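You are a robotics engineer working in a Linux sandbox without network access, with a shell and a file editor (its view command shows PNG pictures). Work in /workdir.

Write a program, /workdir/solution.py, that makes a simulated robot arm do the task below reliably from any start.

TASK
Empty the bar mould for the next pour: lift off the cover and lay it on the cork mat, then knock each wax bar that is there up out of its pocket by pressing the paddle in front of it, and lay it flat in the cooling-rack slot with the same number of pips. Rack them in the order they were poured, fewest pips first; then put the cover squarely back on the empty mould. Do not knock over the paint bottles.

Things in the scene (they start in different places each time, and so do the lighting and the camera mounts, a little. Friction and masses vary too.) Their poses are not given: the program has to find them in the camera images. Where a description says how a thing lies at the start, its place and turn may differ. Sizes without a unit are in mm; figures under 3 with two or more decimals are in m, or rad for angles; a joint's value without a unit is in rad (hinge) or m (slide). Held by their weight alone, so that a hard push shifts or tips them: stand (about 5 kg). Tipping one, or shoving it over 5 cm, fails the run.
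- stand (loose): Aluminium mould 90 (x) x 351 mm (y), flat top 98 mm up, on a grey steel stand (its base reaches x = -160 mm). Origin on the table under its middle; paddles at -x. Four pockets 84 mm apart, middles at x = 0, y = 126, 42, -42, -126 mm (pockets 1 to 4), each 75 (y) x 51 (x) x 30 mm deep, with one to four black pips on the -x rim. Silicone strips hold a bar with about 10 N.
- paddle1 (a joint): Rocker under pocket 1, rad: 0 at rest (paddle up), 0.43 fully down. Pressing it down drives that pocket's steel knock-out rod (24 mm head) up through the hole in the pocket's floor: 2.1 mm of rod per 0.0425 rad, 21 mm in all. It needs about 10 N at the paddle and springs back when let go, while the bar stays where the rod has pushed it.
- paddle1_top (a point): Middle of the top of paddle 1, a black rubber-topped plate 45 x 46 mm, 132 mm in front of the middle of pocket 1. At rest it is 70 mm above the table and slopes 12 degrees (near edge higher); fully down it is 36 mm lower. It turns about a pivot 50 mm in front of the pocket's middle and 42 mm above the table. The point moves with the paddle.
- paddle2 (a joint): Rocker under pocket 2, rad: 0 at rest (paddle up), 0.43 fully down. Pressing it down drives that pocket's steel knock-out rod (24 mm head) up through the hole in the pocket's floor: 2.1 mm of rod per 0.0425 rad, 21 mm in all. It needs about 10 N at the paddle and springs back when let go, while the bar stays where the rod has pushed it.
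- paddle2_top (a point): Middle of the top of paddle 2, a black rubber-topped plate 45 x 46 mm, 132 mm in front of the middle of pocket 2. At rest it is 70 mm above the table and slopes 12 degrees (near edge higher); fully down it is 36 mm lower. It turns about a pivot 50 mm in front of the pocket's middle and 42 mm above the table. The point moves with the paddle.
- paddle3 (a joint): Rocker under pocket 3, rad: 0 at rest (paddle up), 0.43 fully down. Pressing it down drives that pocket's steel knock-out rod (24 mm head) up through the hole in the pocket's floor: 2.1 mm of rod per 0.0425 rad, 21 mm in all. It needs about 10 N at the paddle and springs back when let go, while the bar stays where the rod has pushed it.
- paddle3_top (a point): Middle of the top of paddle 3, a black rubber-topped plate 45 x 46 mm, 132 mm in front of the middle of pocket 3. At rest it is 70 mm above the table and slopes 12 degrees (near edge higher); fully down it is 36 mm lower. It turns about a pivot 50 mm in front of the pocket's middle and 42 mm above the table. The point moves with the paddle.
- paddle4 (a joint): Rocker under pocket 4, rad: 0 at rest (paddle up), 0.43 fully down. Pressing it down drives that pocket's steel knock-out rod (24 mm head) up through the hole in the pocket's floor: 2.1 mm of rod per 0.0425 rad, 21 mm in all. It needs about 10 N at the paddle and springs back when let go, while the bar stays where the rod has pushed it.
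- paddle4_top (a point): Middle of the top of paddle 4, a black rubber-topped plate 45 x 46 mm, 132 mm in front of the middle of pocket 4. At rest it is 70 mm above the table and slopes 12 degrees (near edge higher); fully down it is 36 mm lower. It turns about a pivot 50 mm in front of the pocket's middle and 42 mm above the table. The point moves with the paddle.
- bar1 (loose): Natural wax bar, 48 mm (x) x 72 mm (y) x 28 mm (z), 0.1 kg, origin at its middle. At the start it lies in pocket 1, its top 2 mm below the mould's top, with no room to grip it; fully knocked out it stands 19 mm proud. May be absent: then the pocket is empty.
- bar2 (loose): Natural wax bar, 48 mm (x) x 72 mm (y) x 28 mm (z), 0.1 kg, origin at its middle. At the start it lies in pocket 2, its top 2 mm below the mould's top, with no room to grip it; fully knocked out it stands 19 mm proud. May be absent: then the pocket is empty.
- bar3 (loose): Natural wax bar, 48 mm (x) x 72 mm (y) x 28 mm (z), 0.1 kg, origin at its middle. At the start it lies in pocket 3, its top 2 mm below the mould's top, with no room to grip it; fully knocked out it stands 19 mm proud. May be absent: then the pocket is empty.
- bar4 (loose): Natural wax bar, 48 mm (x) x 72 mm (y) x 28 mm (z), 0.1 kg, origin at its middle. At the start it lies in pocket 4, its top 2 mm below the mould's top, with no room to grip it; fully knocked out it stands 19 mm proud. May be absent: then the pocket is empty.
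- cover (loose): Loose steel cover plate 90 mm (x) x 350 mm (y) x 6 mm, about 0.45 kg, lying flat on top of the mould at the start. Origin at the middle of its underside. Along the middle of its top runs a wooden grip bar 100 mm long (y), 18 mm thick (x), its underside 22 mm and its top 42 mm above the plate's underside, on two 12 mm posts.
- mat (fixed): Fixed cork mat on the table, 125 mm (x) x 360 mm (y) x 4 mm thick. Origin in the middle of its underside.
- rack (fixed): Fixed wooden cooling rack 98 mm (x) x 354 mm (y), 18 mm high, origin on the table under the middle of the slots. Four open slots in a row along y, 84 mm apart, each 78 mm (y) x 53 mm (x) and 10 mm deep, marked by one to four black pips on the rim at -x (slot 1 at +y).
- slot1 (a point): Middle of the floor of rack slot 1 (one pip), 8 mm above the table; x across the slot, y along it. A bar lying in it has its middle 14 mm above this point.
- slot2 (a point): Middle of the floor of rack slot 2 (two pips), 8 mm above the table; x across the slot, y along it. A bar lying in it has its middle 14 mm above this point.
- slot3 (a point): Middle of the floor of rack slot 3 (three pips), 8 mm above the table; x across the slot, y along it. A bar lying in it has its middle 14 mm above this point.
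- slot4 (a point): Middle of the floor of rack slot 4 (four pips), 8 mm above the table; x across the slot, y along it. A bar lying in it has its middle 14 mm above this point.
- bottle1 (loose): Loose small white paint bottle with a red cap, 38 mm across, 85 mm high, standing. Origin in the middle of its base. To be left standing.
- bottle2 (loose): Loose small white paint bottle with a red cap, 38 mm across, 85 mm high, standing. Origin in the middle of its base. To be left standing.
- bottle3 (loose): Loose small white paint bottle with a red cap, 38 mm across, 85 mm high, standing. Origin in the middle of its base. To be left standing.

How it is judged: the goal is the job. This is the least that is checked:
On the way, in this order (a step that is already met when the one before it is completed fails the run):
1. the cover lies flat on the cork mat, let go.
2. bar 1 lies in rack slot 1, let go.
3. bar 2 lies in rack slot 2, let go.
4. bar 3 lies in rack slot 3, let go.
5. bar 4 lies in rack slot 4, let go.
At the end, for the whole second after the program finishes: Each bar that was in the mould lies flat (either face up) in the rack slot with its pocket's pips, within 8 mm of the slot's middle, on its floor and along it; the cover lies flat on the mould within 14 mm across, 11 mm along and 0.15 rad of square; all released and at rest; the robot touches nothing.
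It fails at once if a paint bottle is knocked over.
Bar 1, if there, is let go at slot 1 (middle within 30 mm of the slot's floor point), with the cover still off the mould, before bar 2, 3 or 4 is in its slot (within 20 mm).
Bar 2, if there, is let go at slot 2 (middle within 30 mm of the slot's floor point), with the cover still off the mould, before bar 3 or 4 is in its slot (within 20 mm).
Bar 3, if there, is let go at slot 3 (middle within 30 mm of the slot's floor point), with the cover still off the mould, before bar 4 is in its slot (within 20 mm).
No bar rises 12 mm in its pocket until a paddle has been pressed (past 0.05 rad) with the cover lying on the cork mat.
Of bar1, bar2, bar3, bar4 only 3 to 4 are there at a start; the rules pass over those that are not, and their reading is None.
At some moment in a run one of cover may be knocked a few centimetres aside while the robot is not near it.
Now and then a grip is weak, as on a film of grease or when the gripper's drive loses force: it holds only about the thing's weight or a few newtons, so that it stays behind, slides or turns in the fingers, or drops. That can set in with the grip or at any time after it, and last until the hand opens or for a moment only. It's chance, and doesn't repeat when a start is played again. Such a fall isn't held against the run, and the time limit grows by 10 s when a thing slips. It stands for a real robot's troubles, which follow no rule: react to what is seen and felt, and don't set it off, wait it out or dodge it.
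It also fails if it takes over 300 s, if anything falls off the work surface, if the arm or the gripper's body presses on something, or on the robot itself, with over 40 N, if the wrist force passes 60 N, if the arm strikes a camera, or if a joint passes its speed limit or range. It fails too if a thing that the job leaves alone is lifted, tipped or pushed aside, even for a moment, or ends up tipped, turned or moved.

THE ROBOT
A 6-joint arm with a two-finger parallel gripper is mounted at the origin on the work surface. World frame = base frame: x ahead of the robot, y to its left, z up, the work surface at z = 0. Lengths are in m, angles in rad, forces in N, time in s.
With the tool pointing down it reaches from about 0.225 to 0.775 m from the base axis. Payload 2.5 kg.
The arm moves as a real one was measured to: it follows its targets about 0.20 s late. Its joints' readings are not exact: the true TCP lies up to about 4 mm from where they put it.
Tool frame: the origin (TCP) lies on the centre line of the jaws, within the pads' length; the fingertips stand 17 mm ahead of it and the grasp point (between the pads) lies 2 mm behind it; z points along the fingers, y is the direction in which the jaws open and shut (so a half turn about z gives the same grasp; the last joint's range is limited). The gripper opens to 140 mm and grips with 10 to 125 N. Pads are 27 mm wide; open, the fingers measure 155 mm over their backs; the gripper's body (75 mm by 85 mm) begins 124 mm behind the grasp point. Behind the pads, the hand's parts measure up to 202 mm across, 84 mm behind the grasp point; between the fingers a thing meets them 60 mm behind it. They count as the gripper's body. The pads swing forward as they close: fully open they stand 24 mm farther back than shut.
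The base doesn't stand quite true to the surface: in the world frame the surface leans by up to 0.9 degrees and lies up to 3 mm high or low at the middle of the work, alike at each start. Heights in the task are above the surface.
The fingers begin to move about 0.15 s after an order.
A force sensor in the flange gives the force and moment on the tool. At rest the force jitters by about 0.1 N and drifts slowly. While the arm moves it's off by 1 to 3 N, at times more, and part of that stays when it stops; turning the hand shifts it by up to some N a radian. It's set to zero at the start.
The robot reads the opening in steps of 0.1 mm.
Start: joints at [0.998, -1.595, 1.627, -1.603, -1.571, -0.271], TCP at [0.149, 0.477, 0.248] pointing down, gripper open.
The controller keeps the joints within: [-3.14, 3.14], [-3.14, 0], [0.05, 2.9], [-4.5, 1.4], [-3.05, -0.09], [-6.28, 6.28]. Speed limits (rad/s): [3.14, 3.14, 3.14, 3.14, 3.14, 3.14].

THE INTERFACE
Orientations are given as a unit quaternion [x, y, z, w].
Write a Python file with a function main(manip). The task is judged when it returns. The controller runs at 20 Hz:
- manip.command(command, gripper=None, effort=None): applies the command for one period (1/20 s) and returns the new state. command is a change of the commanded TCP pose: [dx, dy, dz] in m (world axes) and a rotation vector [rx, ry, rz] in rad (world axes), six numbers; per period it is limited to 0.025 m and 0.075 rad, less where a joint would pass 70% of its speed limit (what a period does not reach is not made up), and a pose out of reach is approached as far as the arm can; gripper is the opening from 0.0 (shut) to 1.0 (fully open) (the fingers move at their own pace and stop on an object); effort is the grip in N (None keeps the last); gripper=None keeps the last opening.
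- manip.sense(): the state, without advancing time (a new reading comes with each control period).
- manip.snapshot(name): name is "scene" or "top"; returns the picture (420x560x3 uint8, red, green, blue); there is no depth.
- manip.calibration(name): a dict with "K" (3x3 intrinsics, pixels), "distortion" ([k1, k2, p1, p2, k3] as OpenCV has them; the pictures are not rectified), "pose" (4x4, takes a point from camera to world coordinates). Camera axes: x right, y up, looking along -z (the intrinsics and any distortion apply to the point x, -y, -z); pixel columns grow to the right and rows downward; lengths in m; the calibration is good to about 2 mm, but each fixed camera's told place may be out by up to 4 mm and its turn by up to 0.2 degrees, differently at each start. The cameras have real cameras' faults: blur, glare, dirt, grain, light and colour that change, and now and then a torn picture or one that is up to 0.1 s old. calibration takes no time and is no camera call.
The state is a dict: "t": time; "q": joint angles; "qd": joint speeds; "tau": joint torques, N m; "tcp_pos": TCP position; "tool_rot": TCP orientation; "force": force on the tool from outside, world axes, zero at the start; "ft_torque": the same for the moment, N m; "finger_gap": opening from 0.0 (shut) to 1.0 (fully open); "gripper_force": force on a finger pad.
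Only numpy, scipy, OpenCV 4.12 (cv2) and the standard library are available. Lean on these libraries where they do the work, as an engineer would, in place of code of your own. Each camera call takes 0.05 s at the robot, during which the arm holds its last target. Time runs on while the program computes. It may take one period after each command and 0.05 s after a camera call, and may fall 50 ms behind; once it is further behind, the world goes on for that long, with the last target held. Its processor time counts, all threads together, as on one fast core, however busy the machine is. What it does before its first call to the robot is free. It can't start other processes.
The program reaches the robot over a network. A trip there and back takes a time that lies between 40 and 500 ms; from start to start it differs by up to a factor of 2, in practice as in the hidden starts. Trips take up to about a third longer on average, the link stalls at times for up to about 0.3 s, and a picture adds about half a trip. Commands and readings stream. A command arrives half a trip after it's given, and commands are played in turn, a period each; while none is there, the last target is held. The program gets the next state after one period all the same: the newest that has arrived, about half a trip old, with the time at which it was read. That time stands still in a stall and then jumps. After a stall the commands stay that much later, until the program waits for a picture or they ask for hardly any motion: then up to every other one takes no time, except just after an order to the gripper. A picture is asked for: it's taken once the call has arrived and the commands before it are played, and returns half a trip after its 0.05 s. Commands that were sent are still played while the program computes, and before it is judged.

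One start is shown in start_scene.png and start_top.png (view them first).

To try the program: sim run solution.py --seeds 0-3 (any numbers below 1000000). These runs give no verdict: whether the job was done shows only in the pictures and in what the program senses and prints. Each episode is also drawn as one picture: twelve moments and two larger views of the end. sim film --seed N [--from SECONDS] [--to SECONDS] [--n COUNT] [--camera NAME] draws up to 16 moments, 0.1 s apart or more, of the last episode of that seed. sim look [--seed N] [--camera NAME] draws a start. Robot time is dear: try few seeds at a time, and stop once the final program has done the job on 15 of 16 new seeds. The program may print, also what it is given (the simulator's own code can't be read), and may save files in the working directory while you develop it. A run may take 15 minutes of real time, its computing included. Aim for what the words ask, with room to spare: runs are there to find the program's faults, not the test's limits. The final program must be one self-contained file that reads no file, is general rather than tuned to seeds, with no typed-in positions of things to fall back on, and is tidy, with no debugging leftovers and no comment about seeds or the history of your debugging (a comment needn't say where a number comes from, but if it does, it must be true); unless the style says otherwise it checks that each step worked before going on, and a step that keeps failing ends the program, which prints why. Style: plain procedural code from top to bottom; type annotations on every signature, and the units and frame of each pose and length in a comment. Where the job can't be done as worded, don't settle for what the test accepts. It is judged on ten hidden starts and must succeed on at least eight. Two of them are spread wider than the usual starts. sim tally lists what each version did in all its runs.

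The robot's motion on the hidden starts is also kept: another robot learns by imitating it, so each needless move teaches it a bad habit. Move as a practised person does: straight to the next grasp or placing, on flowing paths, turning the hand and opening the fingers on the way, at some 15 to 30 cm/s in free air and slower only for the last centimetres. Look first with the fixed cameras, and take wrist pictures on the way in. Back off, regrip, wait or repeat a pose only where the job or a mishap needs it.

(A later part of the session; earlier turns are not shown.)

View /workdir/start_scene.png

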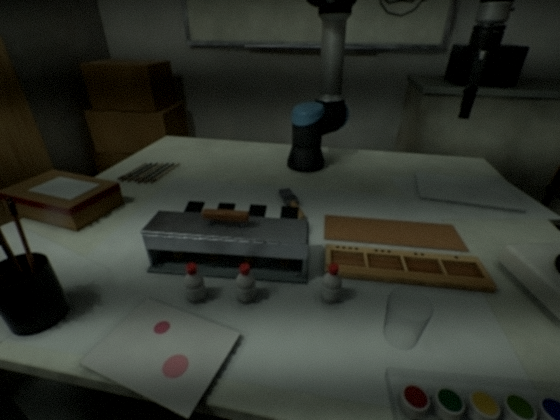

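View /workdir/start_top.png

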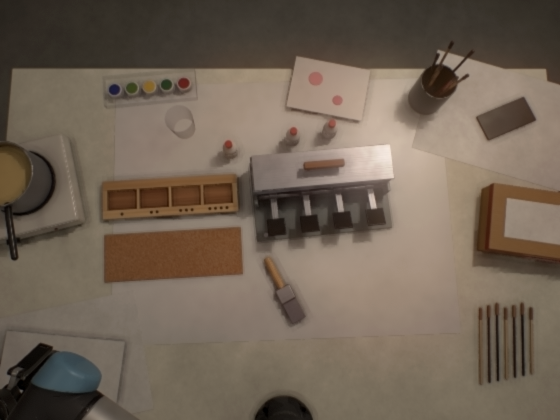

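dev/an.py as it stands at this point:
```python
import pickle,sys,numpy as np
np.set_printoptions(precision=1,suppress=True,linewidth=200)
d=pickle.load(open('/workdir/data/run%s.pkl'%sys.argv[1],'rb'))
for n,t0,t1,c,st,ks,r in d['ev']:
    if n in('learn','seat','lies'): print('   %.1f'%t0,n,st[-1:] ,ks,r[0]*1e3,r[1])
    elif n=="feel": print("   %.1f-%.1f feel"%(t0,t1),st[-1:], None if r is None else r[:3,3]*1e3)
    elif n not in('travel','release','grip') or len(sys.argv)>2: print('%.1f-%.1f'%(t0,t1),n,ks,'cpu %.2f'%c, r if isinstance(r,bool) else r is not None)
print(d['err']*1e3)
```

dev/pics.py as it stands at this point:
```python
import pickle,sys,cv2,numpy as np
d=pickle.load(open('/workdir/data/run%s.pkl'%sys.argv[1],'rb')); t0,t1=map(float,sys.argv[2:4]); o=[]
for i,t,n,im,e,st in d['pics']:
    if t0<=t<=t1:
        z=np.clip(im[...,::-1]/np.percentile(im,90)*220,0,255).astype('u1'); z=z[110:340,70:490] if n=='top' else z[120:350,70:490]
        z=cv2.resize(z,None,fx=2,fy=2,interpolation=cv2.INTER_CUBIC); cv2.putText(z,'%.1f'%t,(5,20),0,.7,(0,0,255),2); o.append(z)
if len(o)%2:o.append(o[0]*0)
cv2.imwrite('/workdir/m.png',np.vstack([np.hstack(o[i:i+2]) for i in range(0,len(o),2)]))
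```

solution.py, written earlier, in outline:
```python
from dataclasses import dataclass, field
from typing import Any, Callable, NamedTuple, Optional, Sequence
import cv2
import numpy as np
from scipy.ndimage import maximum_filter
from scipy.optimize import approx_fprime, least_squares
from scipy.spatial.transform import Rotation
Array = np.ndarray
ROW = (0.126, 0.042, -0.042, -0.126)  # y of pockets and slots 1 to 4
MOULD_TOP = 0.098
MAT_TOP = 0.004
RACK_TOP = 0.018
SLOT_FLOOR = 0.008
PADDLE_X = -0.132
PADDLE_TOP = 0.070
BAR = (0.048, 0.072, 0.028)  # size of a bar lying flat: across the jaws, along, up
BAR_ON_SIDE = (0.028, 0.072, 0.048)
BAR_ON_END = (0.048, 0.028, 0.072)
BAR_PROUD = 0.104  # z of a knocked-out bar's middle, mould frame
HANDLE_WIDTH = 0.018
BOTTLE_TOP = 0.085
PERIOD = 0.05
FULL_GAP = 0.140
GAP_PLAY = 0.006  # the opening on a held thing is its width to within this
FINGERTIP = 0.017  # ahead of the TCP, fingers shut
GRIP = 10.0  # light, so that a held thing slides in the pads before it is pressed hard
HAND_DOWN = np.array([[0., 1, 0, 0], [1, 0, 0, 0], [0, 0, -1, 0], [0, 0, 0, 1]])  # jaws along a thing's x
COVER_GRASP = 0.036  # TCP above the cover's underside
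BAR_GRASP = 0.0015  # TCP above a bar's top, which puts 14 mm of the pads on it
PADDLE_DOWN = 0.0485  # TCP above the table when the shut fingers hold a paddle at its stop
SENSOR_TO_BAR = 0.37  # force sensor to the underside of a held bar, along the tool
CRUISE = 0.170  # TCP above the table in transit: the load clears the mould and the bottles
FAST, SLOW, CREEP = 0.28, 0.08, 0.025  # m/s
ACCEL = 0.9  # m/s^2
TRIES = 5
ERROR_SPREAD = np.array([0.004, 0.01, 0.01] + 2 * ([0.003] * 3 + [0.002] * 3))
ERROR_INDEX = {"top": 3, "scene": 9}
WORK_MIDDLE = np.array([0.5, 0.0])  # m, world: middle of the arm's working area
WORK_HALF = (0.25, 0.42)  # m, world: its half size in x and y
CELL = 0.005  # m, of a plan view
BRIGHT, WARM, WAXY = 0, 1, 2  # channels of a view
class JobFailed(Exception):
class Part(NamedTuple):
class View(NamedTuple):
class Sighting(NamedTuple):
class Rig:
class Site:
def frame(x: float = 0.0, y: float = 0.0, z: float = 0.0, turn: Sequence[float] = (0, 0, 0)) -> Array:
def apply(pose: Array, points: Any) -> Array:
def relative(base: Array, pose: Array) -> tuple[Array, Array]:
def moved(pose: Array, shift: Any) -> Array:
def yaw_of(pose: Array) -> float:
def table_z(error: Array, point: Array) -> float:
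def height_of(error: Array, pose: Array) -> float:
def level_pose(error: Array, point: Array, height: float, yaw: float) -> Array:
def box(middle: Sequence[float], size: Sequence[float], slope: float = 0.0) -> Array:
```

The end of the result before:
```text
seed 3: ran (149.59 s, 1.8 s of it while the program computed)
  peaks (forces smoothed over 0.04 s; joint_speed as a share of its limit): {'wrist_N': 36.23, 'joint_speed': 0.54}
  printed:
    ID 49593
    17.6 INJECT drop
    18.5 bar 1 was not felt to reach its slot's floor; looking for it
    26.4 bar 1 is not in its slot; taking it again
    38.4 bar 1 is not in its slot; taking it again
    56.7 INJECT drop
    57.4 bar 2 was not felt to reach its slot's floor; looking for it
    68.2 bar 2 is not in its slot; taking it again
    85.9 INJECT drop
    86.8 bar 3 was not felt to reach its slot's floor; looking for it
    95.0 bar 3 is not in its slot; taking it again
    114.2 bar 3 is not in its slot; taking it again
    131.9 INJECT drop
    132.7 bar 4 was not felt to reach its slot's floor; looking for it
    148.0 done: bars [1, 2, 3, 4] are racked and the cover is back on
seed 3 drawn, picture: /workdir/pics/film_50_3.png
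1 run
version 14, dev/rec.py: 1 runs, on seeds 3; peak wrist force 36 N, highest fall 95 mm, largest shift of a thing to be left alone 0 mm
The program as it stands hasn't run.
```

```bash
cd /workdir && python dev/an.py 49593 | grep -E "tip_over|feel_top|recover"
```

View /workdir/pics/film_50_3.png

```text
   23.0-26.1 feel ('feel_top',) [553.5  72.   41.7]
20.5-26.4 feel_top [] cpu 0.15 True
   26.4 lies ('recover_bar',) [] [  15.4 -347.4   -9.6   -0.     0.  1189.4] False
   26.4 lies ('recover_bar',) [] [ -15.2   25.9 -155.4    0.1    0.1 1060.9] False
   26.4 lies ('recover_bar',) [] [  -9.3   94.   -74.6   -0.    -0.  1036.9] False
   26.9-28.9 feel ('recover_bar',) [553.6  72.   41.7]
   35.0-38.2 feel ('feel_top',) [504.1  69.8  41.7]
32.5-38.4 feel_top [] cpu 0.15 True
   38.4 lies ('recover_bar',) [] [ -33.6 -355.7   -9.6   -0.    -0.  1200.5] False
   38.4 lies ('recover_bar',) [] [   0.8   -0.2  -30.5    0.3    0.5 1581.8] False
   38.4 lies ('recover_bar',) [] [ -59.    93.2  -74.6   -0.    -0.  1048. ] False
   39.0-42.3 feel ('recover_bar',) None
18.5-47.9 recover_bar [0] cpu 1.58 False
   61.8-67.9 feel ('feel_top',) [474.8 178.4  40.3]
59.5-68.2 feel_top [] cpu 0.23 True
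   68.2 lies ('recover_bar',) [] [ -74.7 -165.    -9.4    0.     0.     5.3] False
   68.2 lies ('recover_bar',) [] [ -97.2   71.9 -157.3    0.    -0.3  -74.3] False
   68.2 lies ('recover_bar',) [] [ -83.5  289.   -74.4    0.     0.  -147.2] False
   68.8-72.1 feel ('recover_bar',) [476.4 180.6  26.5]
57.4-76.6 recover_bar [1] cpu 0.92 False
   91.5-94.7 feel ('feel_top',) [523.3 190.6  78.2]
89.1-95.0 feel_top [] cpu 0.15 True
   95.0 lies ('recover_bar',) [] [ -45.8   56.7 -129.4   -0.1   -0.3  516.6] False
   95.5-98.7 feel ('recover_bar',) None
   101.5-104.4 feel ('tip_over',) [549.2 253.3  47.1]
99.1-105.2 tip_over [2] cpu 0.17 False
   110.3-114.0 feel ('feel_top',) [560.1 250.9  53.6]
107.6-114.2 feel_top [] cpu 0.17 True
   114.2 lies ('recover_bar',) [] [ 0.5 -0.3  4.5 -0.   0.  -7.1] False
   114.2 lies ('recover_bar',) [] [ -9.4  -0.2 -60.5  -2.8 800.   -6.7] False
   114.2 lies ('recover_bar',) [] [   3.   441.2  -60.5   -0.    -0.  -159.6] False
   114.8-118.2 feel ('recover_bar',) None
86.8-122.6 recover_bar [2] cpu 1.78 False
   137.6-139.9 feel ('feel_top',) [552.5 171.9  48.5]
134.9-140.1 feel_top [] cpu 0.13 True
   140.1 lies ('recover_bar',) [] [ 1.6  3.2 -1.5 -0.  -0.   3.6] True
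132.7-140.1 recover_bar [3] cpu 0.60 False
```

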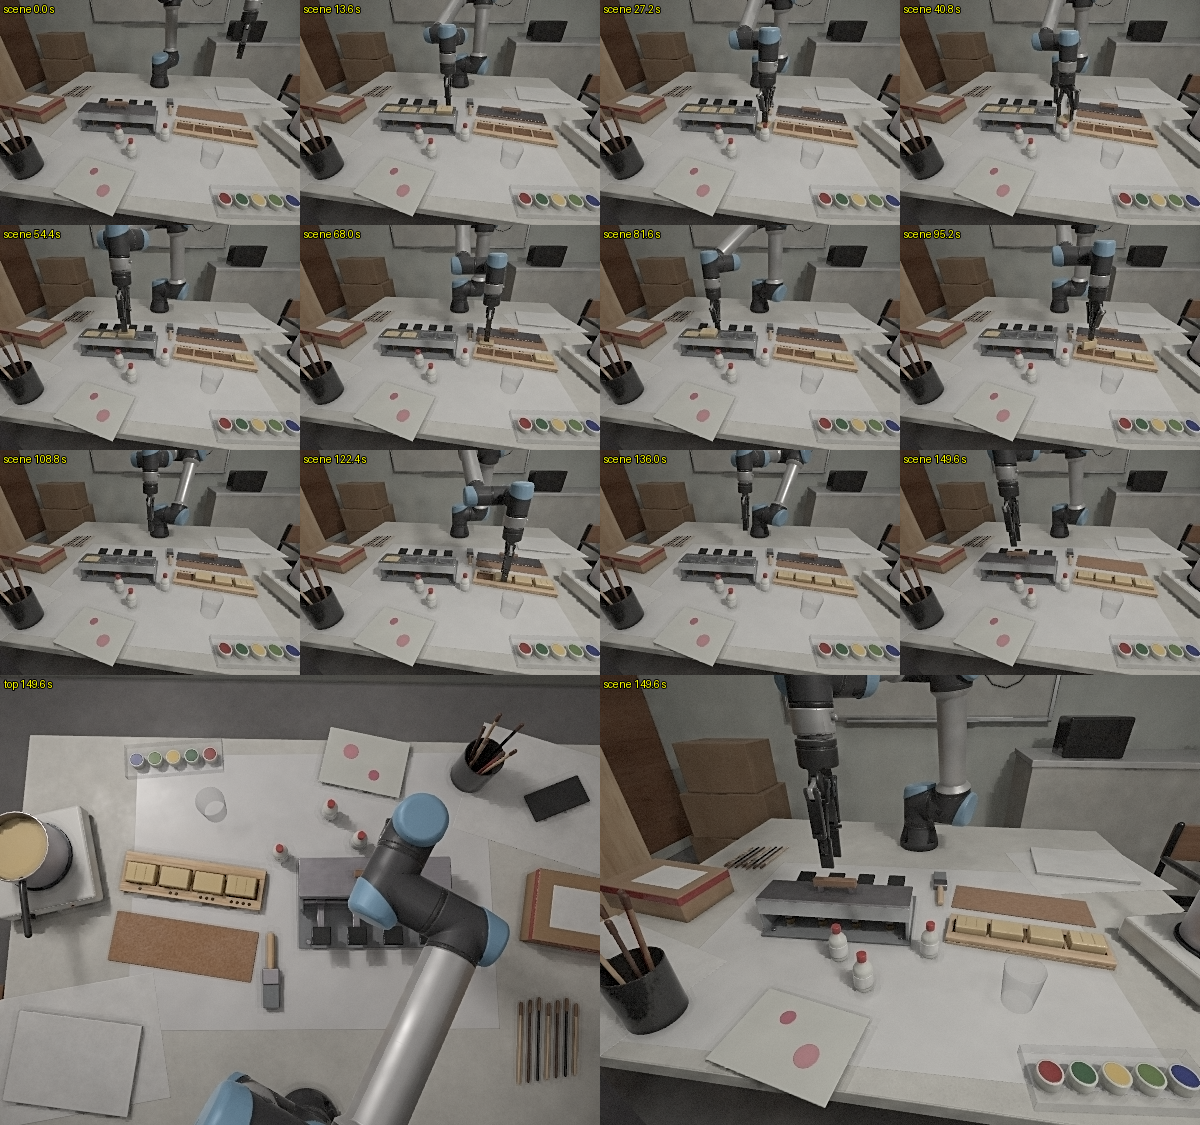

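```bash
cd /workdir && awk 'length>120' solution.py; sim run solution.py --seeds 100-103; sim tally | tail -2
```

```text
seed 100: ran (68.26 s, 0.58 s of it while the program computed)
  peaks (forces smoothed over 0.04 s; joint_speed as a share of its limit): {'wrist_N': 35.2, 'joint_speed': 0.26}
  printed:
    done: bars [1, 2, 3, 4] are racked and the cover is back on
seed 101: ran (62.26 s, 0.53 s of it while the program computed)
  peaks (forces smoothed over 0.04 s; joint_speed as a share of its limit): {'wrist_N': 34.58, 'joint_speed': 0.27}
  printed:
    done: bars [2, 3, 4] are racked and the cover is back on
seed 102: ran (53.21 s, 0.35 s of it while the program computed)
  peaks (forces smoothed over 0.04 s; joint_speed as a share of its limit): {'wrist_N': 35.13, 'joint_speed': 0.27}
  printed:
    done: bars [1, 3, 4] are racked and the cover is back on
seed 103: ran (67.55 s, 0.7 s of it while the program computed)
  peaks (forces smoothed over 0.04 s; joint_speed as a share of its limit): {'wrist_N': 33.17, 'joint_speed': 0.27}
  printed:
    bar 1 stayed in its pocket; taking it again
    done: bars [1, 3, 4] are racked and the cover is back on
seed 100 drawn, picture: /workdir/pics/film_54_100.png
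seed 101 drawn, picture: /workdir/pics/film_54_101.png
seed 102 drawn, picture: /workdir/pics/film_54_102.png
seed 103 drawn, picture: /workdir/pics/film_54_103.png
4 run
version 14, dev/rec.py: 1 runs, on seeds 3; peak wrist force 36 N, highest fall 95 mm, largest shift of a thing to be left alone 0 mm
version 15, solution.py as it stands: 4 runs, on seeds 100-103; peak wrist force 35 N, highest fall 0 mm, largest shift of a thing to be left alone 0 mm
```

```bash
cd /workdir && cat > dev/ends.py <<'E'
import sys,cv2,numpy as np
rows=[]
for f in sys.argv[1:]:
    im=cv2.imread(f); a=im[675+100:675+370,90:510]; b=im[675+130:675+340,640:1160]
    b=cv2.resize(b,(669,270),interpolation=cv2.INTER_CUBIC)
    r=np.hstack([a,b]); r=np.clip(r/np.percentile(r,90)*215,0,255).astype('u1')
    r=cv2.resize(r,None,fx=1.5,fy=1.5,interpolation=cv2.INTER_CUBIC); cv2.putText(r,f[-7:-4],(5,25),0,.8,(0,0,255),2); rows.append(r)
cv2.imwrite('m.png',np.vstack(rows))
E
python dev/ends.py pics/film_54_10{0,1,2,3}.png
```

View /workdir/m.png

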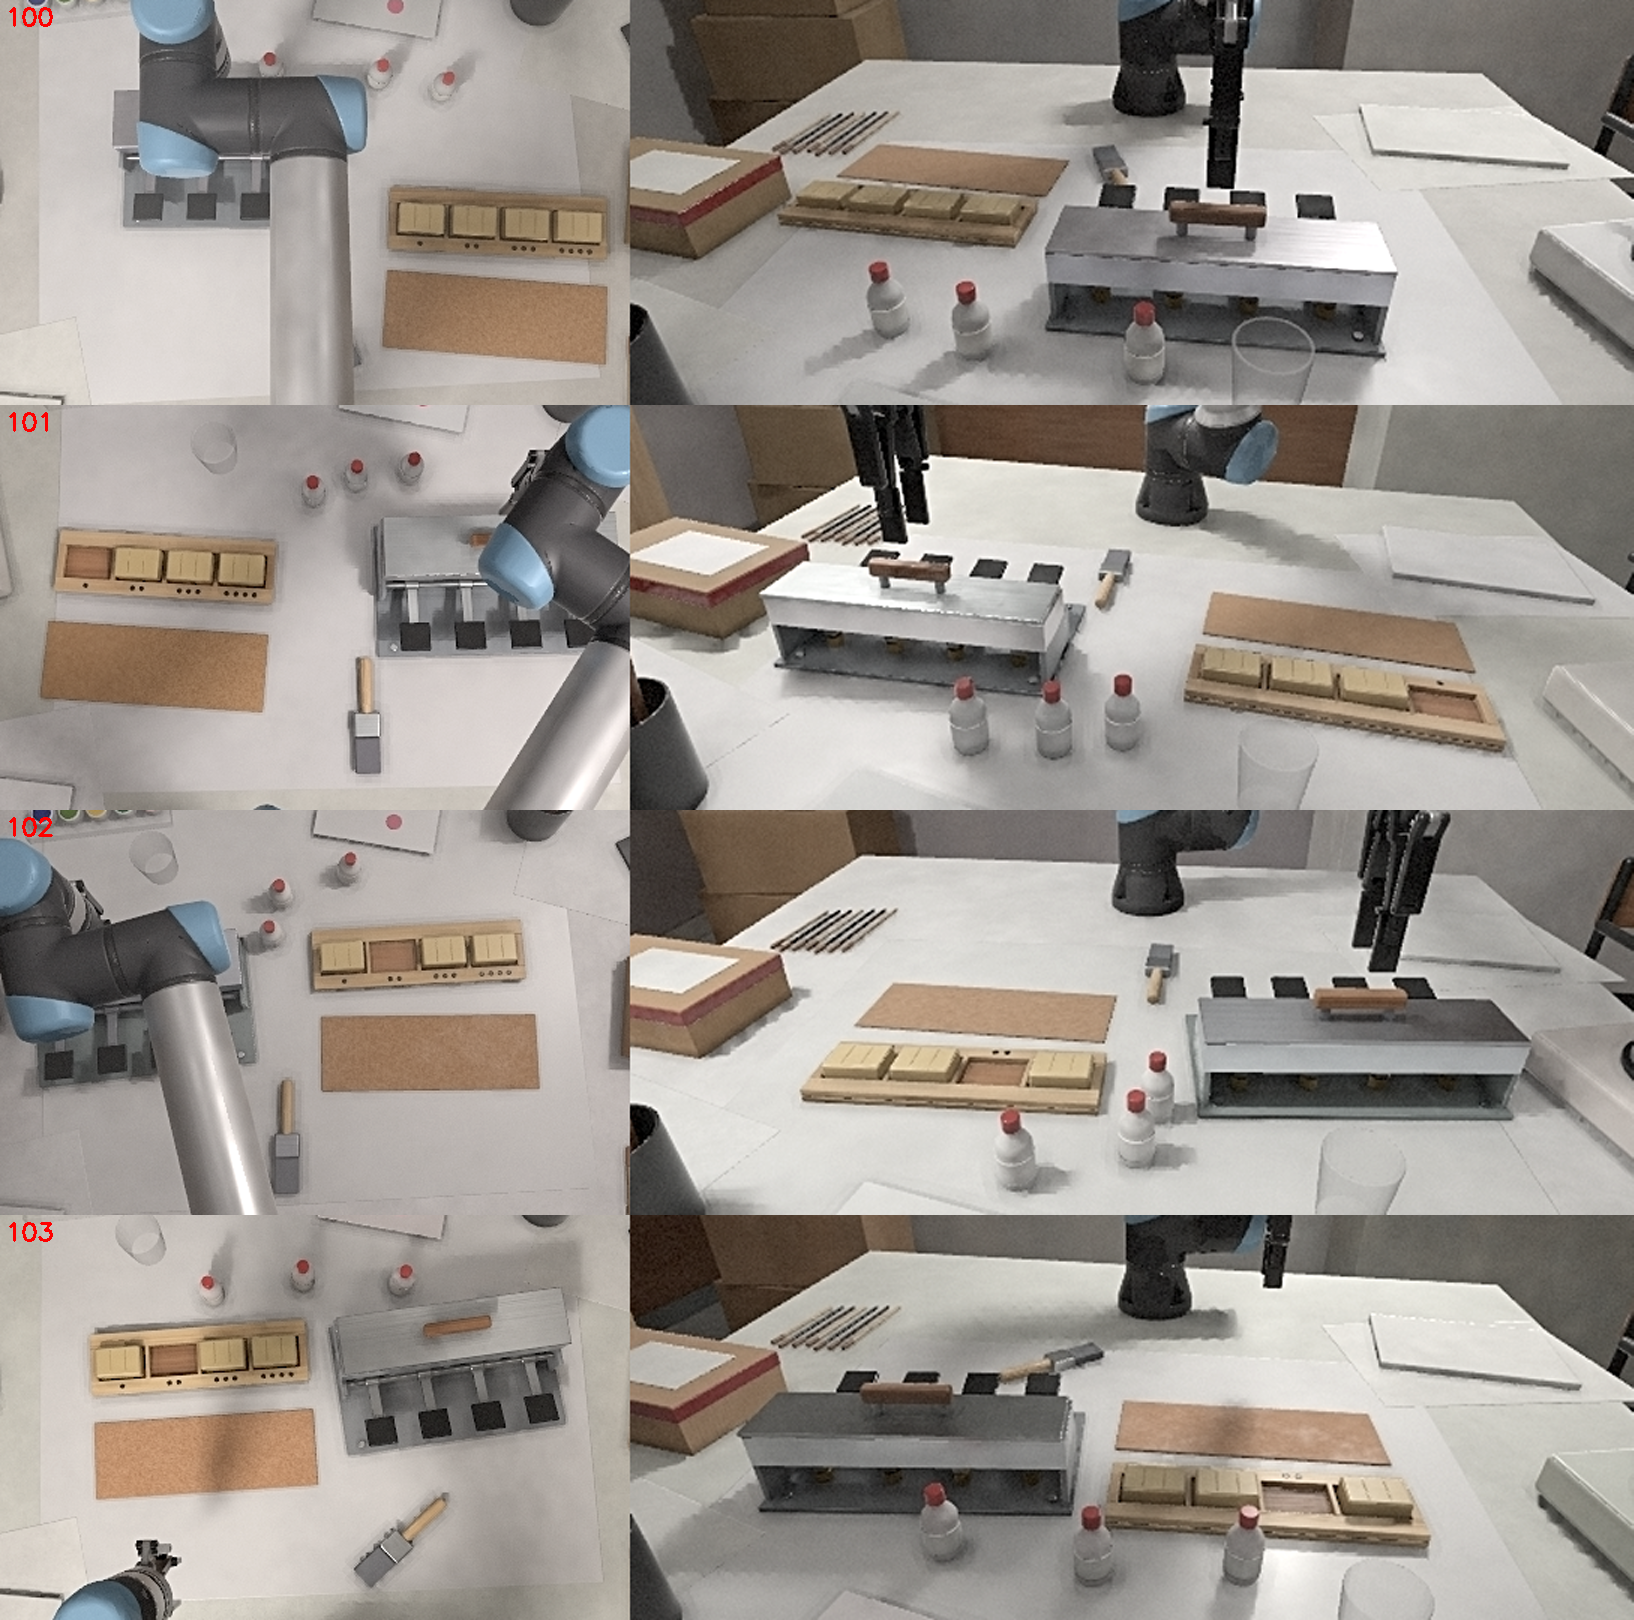

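View /workdir/pics/film_54_103.png

```bash
cd /workdir && sim run solution.py --seeds 104-107; sim tally | tail -1
```

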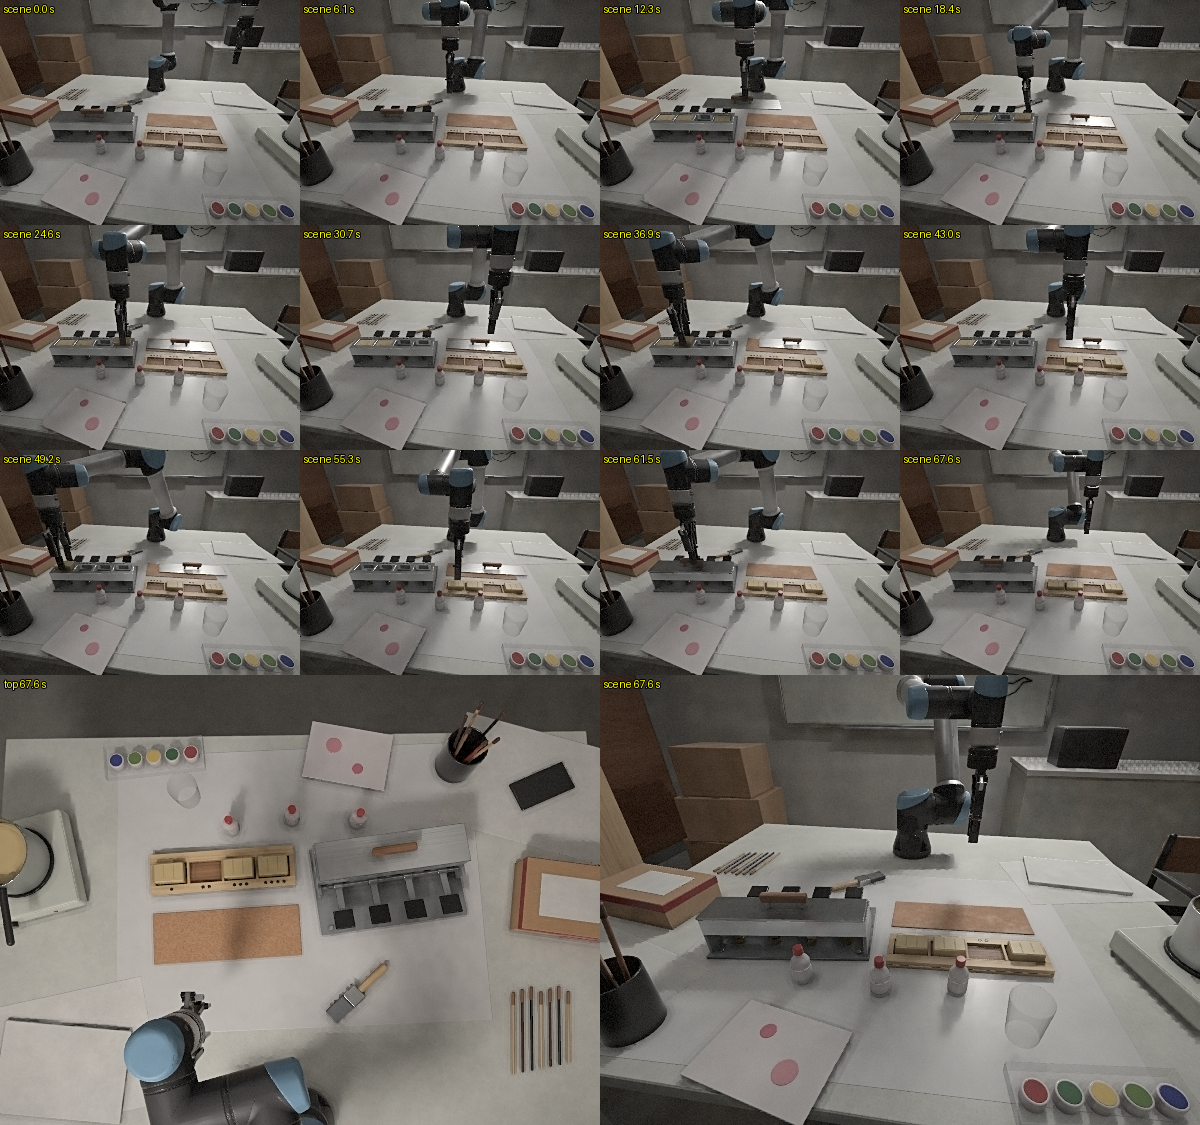

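```text
seed 104: ran (97.48 s, 0.83 s of it while the program computed)
  peaks (forces smoothed over 0.04 s; joint_speed as a share of its limit): {'wrist_N': 34.69, 'joint_speed': 0.25}
  printed:
    bar 3 met the rim; edging it in
    bar 3 met the rim; edging it in
    bar 3 was not felt to reach its slot's floor; looking for it
    bar 3 is not in its slot; taking it again
    done: bars [1, 2, 3, 4] are racked and the cover is back on
seed 105: ran (64.77 s, 0.28 s of it while the program computed)
  peaks (forces smoothed over 0.04 s; joint_speed as a share of its limit): {'wrist_N': 33.42, 'joint_speed': 0.25}
  printed:
    done: bars [1, 2, 3, 4] are racked and the cover is back on
seed 106: ran (54.83 s, 0.25 s of it while the program computed)
  peaks (forces smoothed over 0.04 s; joint_speed as a share of its limit): {'wrist_N': 33.62, 'joint_speed': 0.26}
  printed:
    done: bars [1, 2, 4] are racked and the cover is back on
seed 107: ran (52.56 s, 0.24 s of it while the program computed)
  peaks (forces smoothed over 0.04 s; joint_speed as a share of its limit): {'wrist_N': 36.97, 'joint_speed': 0.26}
  printed:
    done: bars [1, 3, 4] are racked and the cover is back on
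seed 104 drawn, picture: /workdir/pics/film_58_104.png
seed 105 drawn, picture: /workdir/pics/film_58_105.png
seed 106 drawn, picture: /workdir/pics/film_58_106.png
seed 107 drawn, picture: /workdir/pics/film_58_107.png
4 run
version 15, solution.py as it stands: 8 runs, on seeds 100-107; peak wrist force 37 N, highest fall 0 mm, largest shift of a thing to be left alone 0 mm
```

```bash
cd /workdir && python dev/mk.py && sim run dev/rec.py --seeds 103-104
```

```bash
cd /workdir && python dev/ends.py pics/film_58_10{4,5,6,7}.png
```

View /workdir/m.png

```text
seed 103: ran (65.53 s, 0.7 s of it while the program computed)
  peaks (forces smoothed over 0.04 s; joint_speed as a share of its limit): {'wrist_N': 33.26, 'joint_speed': 0.29}
  printed:
    ID 23095
    63.9 done: bars [1, 3, 4] are racked and the cover is back on
seed 104: ran (71.06 s, 0.48 s of it while the program computed)
  peaks (forces smoothed over 0.04 s; joint_speed as a share of its limit): {'wrist_N': 33.67, 'joint_speed': 0.31}
  printed:
    ID 52315
    69.6 done: bars [1, 2, 3, 4] are racked and the cover is back on
seed 103 drawn, picture: /workdir/pics/film_60_103.png
seed 104 drawn, picture: /workdir/pics/film_60_104.png
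2 run
```

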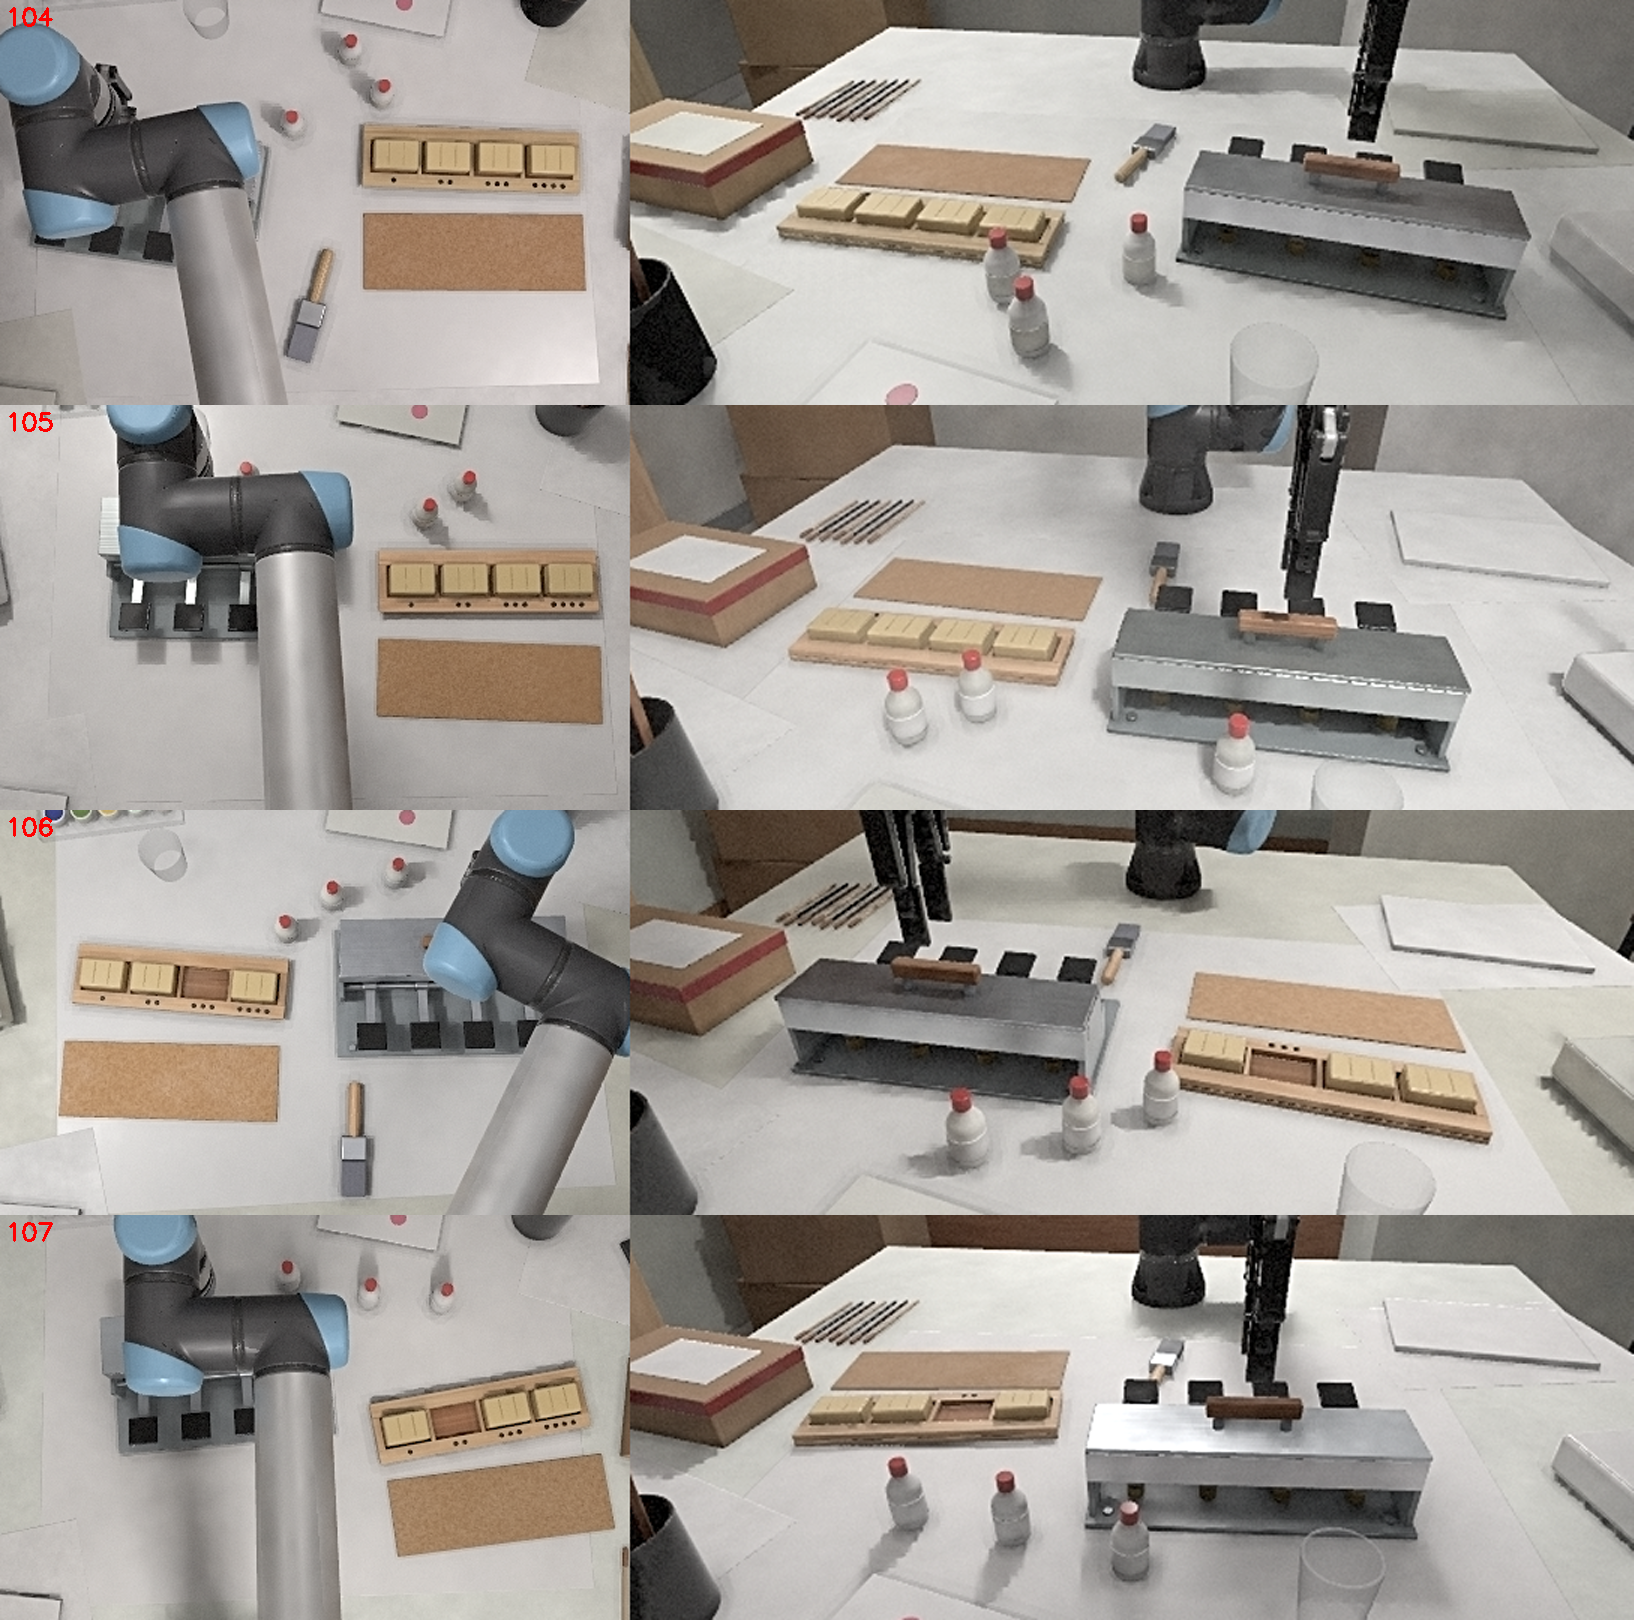

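```bash
cd /workdir && for i in 23095 52315; do python dev/an.py $i | grep -E "track_cover|find_cover|stand_clear"; echo; done; python dev/an.py 52315 | grep -E "lay_in_slot|learn \(\)"; python dev/pics.py 23095 1 7
```

View /workdir/m.png

```text
0.0-0.0 track_cover [] cpu 0.02 True
   4.0 lies ('track_cover',) [] [ -0.3 -13.2  -0.    0.    0.  -41.6] False
4.0-4.0 track_cover [] cpu 0.02 False
4.0-7.1 stand_clear [] cpu 0.08 False
4.0-7.1 find_cover [] cpu 0.31 True
17.1-17.1 track_cover [] cpu 0.04 True
17.1-17.1 track_cover [] cpu 0.04 True
31.8-31.8 track_cover [] cpu 0.04 True
44.2-44.2 track_cover [] cpu 0.04 True
   53.7 lies ('track_cover',) [] [  4.2 -16.1  -0.    0.    0.   -8. ] False
53.7-53.7 track_cover [] cpu 0.07 False
53.7-56.1 stand_clear [] cpu 0.05 False
53.7-56.1 find_cover [] cpu 0.41 True
   63.9 lies ('track_cover',) [] [ 5.1 -3.2 -0.  -0.   0.   7.7] True
63.9-63.9 track_cover [] cpu 0.02 True

0.0-0.0 track_cover [] cpu 0.02 True
   2.6 lies ('track_cover',) [] [-6.3 -0.   0.   0.   0.  10.8] True
2.6-2.6 track_cover [] cpu 0.02 True
11.9-11.9 track_cover [] cpu 0.04 True
25.6-25.6 track_cover [] cpu 0.03 True
37.3-37.3 track_cover [] cpu 0.03 True
49.0-49.0 track_cover [] cpu 0.03 True
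   58.8 lies ('track_cover',) [] [  7.1  28.5   0.   -0.    0.  -29.9] False
58.8-58.8 track_cover [] cpu 0.09 False
58.8-61.5 stand_clear [] cpu 0.06 False
58.8-61.5 find_cover [] cpu 0.41 True
   69.6 lies ('track_cover',) [] [ -4.4  -0.2   0.    0.    0.  -25.1] True
69.6-69.6 track_cover [] cpu 0.02 True

   19.2-21.0 feel ('lay_in_slot',) [ 585.4 -133.2   37.5]
16.4-21.0 lay_in_slot [0] cpu 0.13 True
   21.2 learn () [] [1.4] True
   31.1-32.8 feel ('lay_in_slot',) [ 582.8 -217.1   37.2]
28.3-32.8 lay_in_slot [1] cpu 0.13 True
   33.1 learn () [] [-0.3] True
   42.8-44.7 feel ('lay_in_slot',) [ 580.4 -301.2   38.1]
40.0-44.7 lay_in_slot [2] cpu 0.13 True
   44.9 learn () [] [-0.4] True
   54.5-56.7 feel ('lay_in_slot',) [ 577.9 -385.2   38.9]
51.7-56.7 lay_in_slot [3] cpu 0.14 True
   56.9 learn () [] [-0.6] True
```

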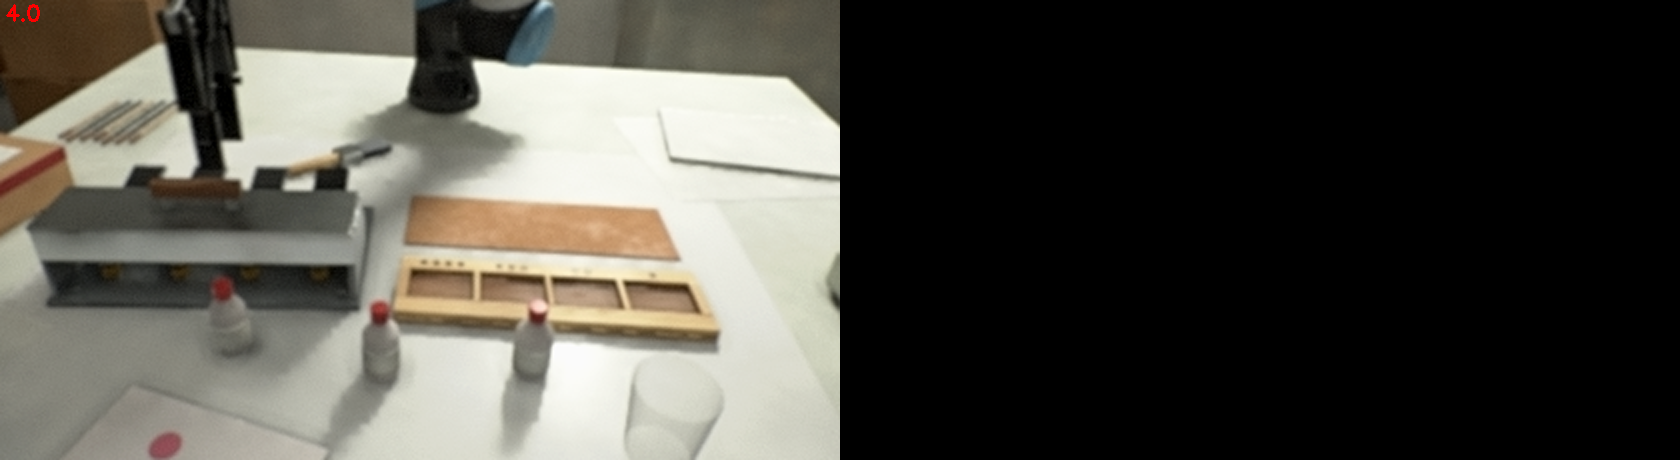

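```bash
cd /workdir && cat > dev/sc.py <<'E'
import pickle,glob,sys,numpy as np
sys.path.insert(0,'/workdir')
import solution as S
from solution import *
class M:
    def snapshot(s,n): return s.im
cases=[]
for f in sorted(glob.glob('data/run*.pkl')):
    try: d=pickle.load(open(f,'rb'))
    except Exception as e: continue
    ev=d['ev']
    for j,e in enumerate(ev):
        if e[0]=='track_cover' and ev[j-1][0]=='lies' and 'track_cover' in ev[j-1][4]:
            true=e[6]; via=''
            if true is None:
                nx=[x for x in ev[j:] if x[0]=='find_cover' and abs(x[1]-e[2])<.1]
                if not nx: continue
                true=nx[0][6]; via='find'
            p=[p for p in d['pics'] if p[2]=='scene' and abs(p[1]-e[1])<.01]
            if not p: continue
            p=p[0]; m=M(); m.im=p[3]; rig=Rig(m,d['cal'],np.eye(4),[],p[4])
            v=look(rig,['scene'])[0]; h=height_of(rig.error,true); h=MAT_TOP if h<.05 else MOULD_TOP
            cases.append((f[8:-4],e[1],via,rig,v,level_pose(rig.error,true[:3,3],h,yaw_of(true)),h))
if __name__=='__main__':
  for id,t,via,rig,v,last,h in cases:
    model=COVER if h<.02 else HANDLE
    r=search(rig,v,model,last[:3,3],(.11,.11),h,yaw_of(last)+np.arange(-.4,.41,.08))[0]
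    a=refine([v],r,model); b=refine([v],last,model); c=refine([v],a,model)
    g=lambda p:'%6.1f %6.1f %5.2f s%.2f'%(*relative(last,p)[0][:2]*1e3,relative(last,p)[1][2],support(v,p,model))
    print('%6s %5.1f %4s %s |'%(id,t,via,'mat' if h<.02 else 'mld'),g(r),'|',g(a),'|',g(c),'|',g(b))
E
python dev/sc.py
```

```text
 16721   4.0      mld |   -5.0   -0.6  0.00 s0.78 |   -4.9   -3.1 -0.09 s0.81 |   -4.9   -2.9 -0.09 s0.81 |   -4.9   -2.9 -0.09 s0.81
 16721  71.7      mat |    4.0    5.8  0.00 s0.69 |    1.0    3.6 -0.00 s0.62 |    1.0    2.9 -0.00 s0.62 |    1.0    2.8 -0.00 s0.62
 17030   2.9      mld |   10.6   -3.6 -0.08 s0.55 |    4.7   -3.5 -0.02 s0.72 |    4.6   -3.6 -0.01 s0.72 |   -6.0   -6.2 -0.03 s0.71
 17030 137.6      mat |    4.9    0.9  0.00 s0.27 |    3.2   -0.0  0.01 s0.29 |    3.1    0.2  0.02 s0.29 |   -3.8    4.3 -0.00 s0.27
 20395   4.0      mld |   -0.0    0.0 -0.16 s0.44 |    0.4    1.4  0.02 s0.76 |    0.4    1.2  0.02 s0.76 |    0.3    1.2  0.02 s0.76
 20395  78.4      mat |   -0.0    0.0  0.00 s0.67 |    1.5    5.2 -0.01 s0.68 |    1.5    5.2 -0.01 s0.68 |    1.5    5.2 -0.01 s0.68
 23095   4.0 find mld |    3.0  -15.5  0.08 s0.64 |    4.6  -16.4 -0.05 s0.91 |    4.6  -16.4 -0.05 s0.91 |    5.1   -0.0 -0.03 s0.74
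 23095  53.7 find mat |    4.6  -15.1  0.00 s0.53 |    6.0  -16.7  0.02 s0.58 |    6.1  -16.6  0.02 s0.57 |    6.1  -16.5  0.02 s0.57
 23095  63.9      mld |    4.3   -5.6  0.08 s0.91 |    5.1   -3.2  0.01 s0.91 |    5.1   -3.2  0.01 s0.91 |    5.0   -3.3  0.01 s0.91
 24639   4.0      mld |    4.9   -0.8 -0.08 s0.77 |    3.2   -2.3 -0.02 s0.74 |    3.2   -2.3 -0.02 s0.74 |    3.2   -2.1 -0.02 s0.74
 24639  47.1      mat |    0.0    0.0  0.00 s0.65 |   -1.2   -1.0  0.01 s0.61 |   -1.1   -1.1  0.01 s0.62 |   -1.2   -1.4  0.01 s0.62
 26672   2.6      mld |    5.6    4.3  0.08 s0.67 |    3.0    2.6 -0.02 s0.84 |    3.1    2.6 -0.02 s0.84 |    3.0    2.6 -0.02 s0.84
 26672 207.6      mat |    0.0    0.0  0.00 s0.73 |    0.6    4.3 -0.01 s0.72 |    0.6    4.3 -0.01 s0.72 |    0.6    4.3 -0.01 s0.72
 30224   2.8      mld |   -0.0    0.0 -0.08 s0.85 |    0.4   -0.2 -0.01 s0.85 |    0.4   -0.3 -0.01 s0.85 |    0.4   -0.3 -0.00 s0.85
 30224  60.6      mat |    0.0    0.0  0.00 s0.61 |    1.5   -3.6  0.02 s0.67 |    1.5   -3.6  0.02 s0.66 |    1.4   -3.6  0.02 s0.66
 49593   3.7      mld |    0.0    0.0  0.00 s0.63 |    3.7    0.9 -0.05 s0.80 |    3.6    0.8 -0.05 s0.80 |    3.7    0.9 -0.05 s0.80
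 49593 141.8      mat |    5.7   -4.2 -0.08 s0.29 |    1.0   -1.6  0.01 s0.50 |    1.0   -1.6  0.01 s0.50 |    1.0   -1.6  0.01 s0.50
 49593 148.0      mld |    0.0    0.0 -0.08 s0.57 |    5.7    2.1  0.03 s0.73 |    6.0    1.8  0.03 s0.73 |    6.0    1.8  0.03 s0.73
 52315   2.6      mld |    0.0    0.0 -0.08 s0.35 |   -6.3   -0.0  0.01 s0.74 |   -6.6   -0.0  0.01 s0.76 |   -6.6   -0.1  0.01 s0.76
 52315  58.8 find mat |    0.0    5.0 -0.00 s0.55 |    4.7   30.2 -0.04 s0.41 |    4.8   30.7 -0.04 s0.40 |    4.2   -6.7  0.03 s0.42
 52315  69.6      mld |    0.0    0.0  0.08 s0.41 |   -4.4   -0.2 -0.03 s0.74 |   -4.4   -0.1 -0.03 s0.74 |   -4.4   -0.2 -0.03 s0.74
 52961   3.9      mld |    4.6    5.4  0.00 s0.27 |   -5.8    1.3 -0.08 s0.76 |   -7.4    1.1 -0.08 s0.76 |   -7.0    1.4 -0.08 s0.76
 52961  48.7      mat |    2.5   10.9  0.00 s0.65 |    3.1    8.0  0.00 s0.65 |    2.8    8.3 -0.00 s0.59 |    2.6    5.1  0.03 s0.69
 52961  57.5      mld |    4.6    5.4  0.00 s0.73 |   -5.9    2.8 -0.02 s0.80 |   -5.9    2.8 -0.02 s0.80 |   -6.0    2.8 -0.01 s0.80
 71667   3.2      mld |    0.0   -0.0 -0.08 s0.76 |    1.9   -0.7 -0.03 s0.79 |    1.8   -0.7 -0.03 s0.79 |    1.9   -0.7 -0.02 s0.79
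 71667 103.2      mat |    4.4   -5.6 -0.00 s0.57 |    6.1    0.0  0.01 s0.61 |    6.1    0.0  0.01 s0.61 |    6.0    0.1  0.01 s0.61
 73064   2.9      mld |    5.8   -4.1 -0.08 s0.59 |    3.9   -2.4 -0.06 s0.65 |    4.0   -2.5 -0.06 s0.65 |    2.5   -1.2 -0.04 s0.71
 76141   2.9      mld |   -5.0   -0.7  0.00 s0.56 |   -7.9   -1.4 -0.00 s0.74 |   -8.1   -1.2 -0.01 s0.74 |   -8.1   -1.2 -0.01 s0.74
 76141  46.2      mat |   -0.6   -5.0 -0.00 s0.72 |    3.6   -3.3 -0.02 s0.60 |    3.6   -3.3 -0.02 s0.60 |    3.6   -3.3 -0.02 s0.61
 76141  52.9      mld |    0.0    0.0  0.08 s0.65 |   -5.9   -2.4 -0.00 s0.76 |   -5.9   -2.4 -0.00 s0.73 |   -5.9   -2.5 -0.00 s0.76
   851   3.9      mld |    5.4    4.5 -0.08 s0.51 |    1.5    5.2 -0.00 s0.79 |    1.5    5.2 -0.00 s0.79 |    1.5   -1.2 -0.01 s0.76
   851  46.7 find mat |    5.0   -0.3  0.00 s0.45 |    3.4    5.7 -0.00 s0.48 |    3.3    5.6 -0.00 s0.49 |    4.1    6.5 -0.02 s0.34
 90121   2.7      mld |    4.9    0.9 -0.08 s0.69 |    2.5    1.0  0.00 s0.67 |    2.6    1.0  0.00 s0.67 |    3.1    0.9  0.02 s0.78
 90121  48.3      mat |    0.0    0.0 -0.00 s0.58 |    2.7   -8.4 -0.01 s0.68 |    2.6   -8.4 -0.01 s0.68 |    2.7   -8.4 -0.01 s0.68
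 90369   3.1      mld |   -0.0    0.0 -0.08 s0.76 |   -0.9    1.0  0.02 s0.82 |   -0.9    1.0  0.02 s0.82 |   -0.9    1.0  0.01 s0.82
 90369  82.4      mat |   -0.0    0.0  0.00 s0.70 |    2.6    3.0  0.01 s0.72 |    2.2    3.3 -0.00 s0.71 |    2.6    3.0  0.01 s0.72
 94077   4.0      mld |    5.0   -0.0 -0.00 s0.42 |   -0.1   -2.7 -0.01 s0.69 |    0.3   -2.2 -0.02 s0.69 |    0.8   -1.2 -0.06 s0.67
  9909   3.8      mld |    4.9   -0.9 -0.00 s0.69 |    0.2    1.9  0.00 s0.59 |    0.6   -2.6 -0.01 s0.62 |    0.2    0.9  0.00 s0.56
  9909  96.1      mat |   10.0    0.5  0.08 s0.15 |   -2.0    0.7  0.03 s0.38 |   -3.1    1.4  0.03 s0.41 |   -5.9    3.2  0.03 s0.48
```

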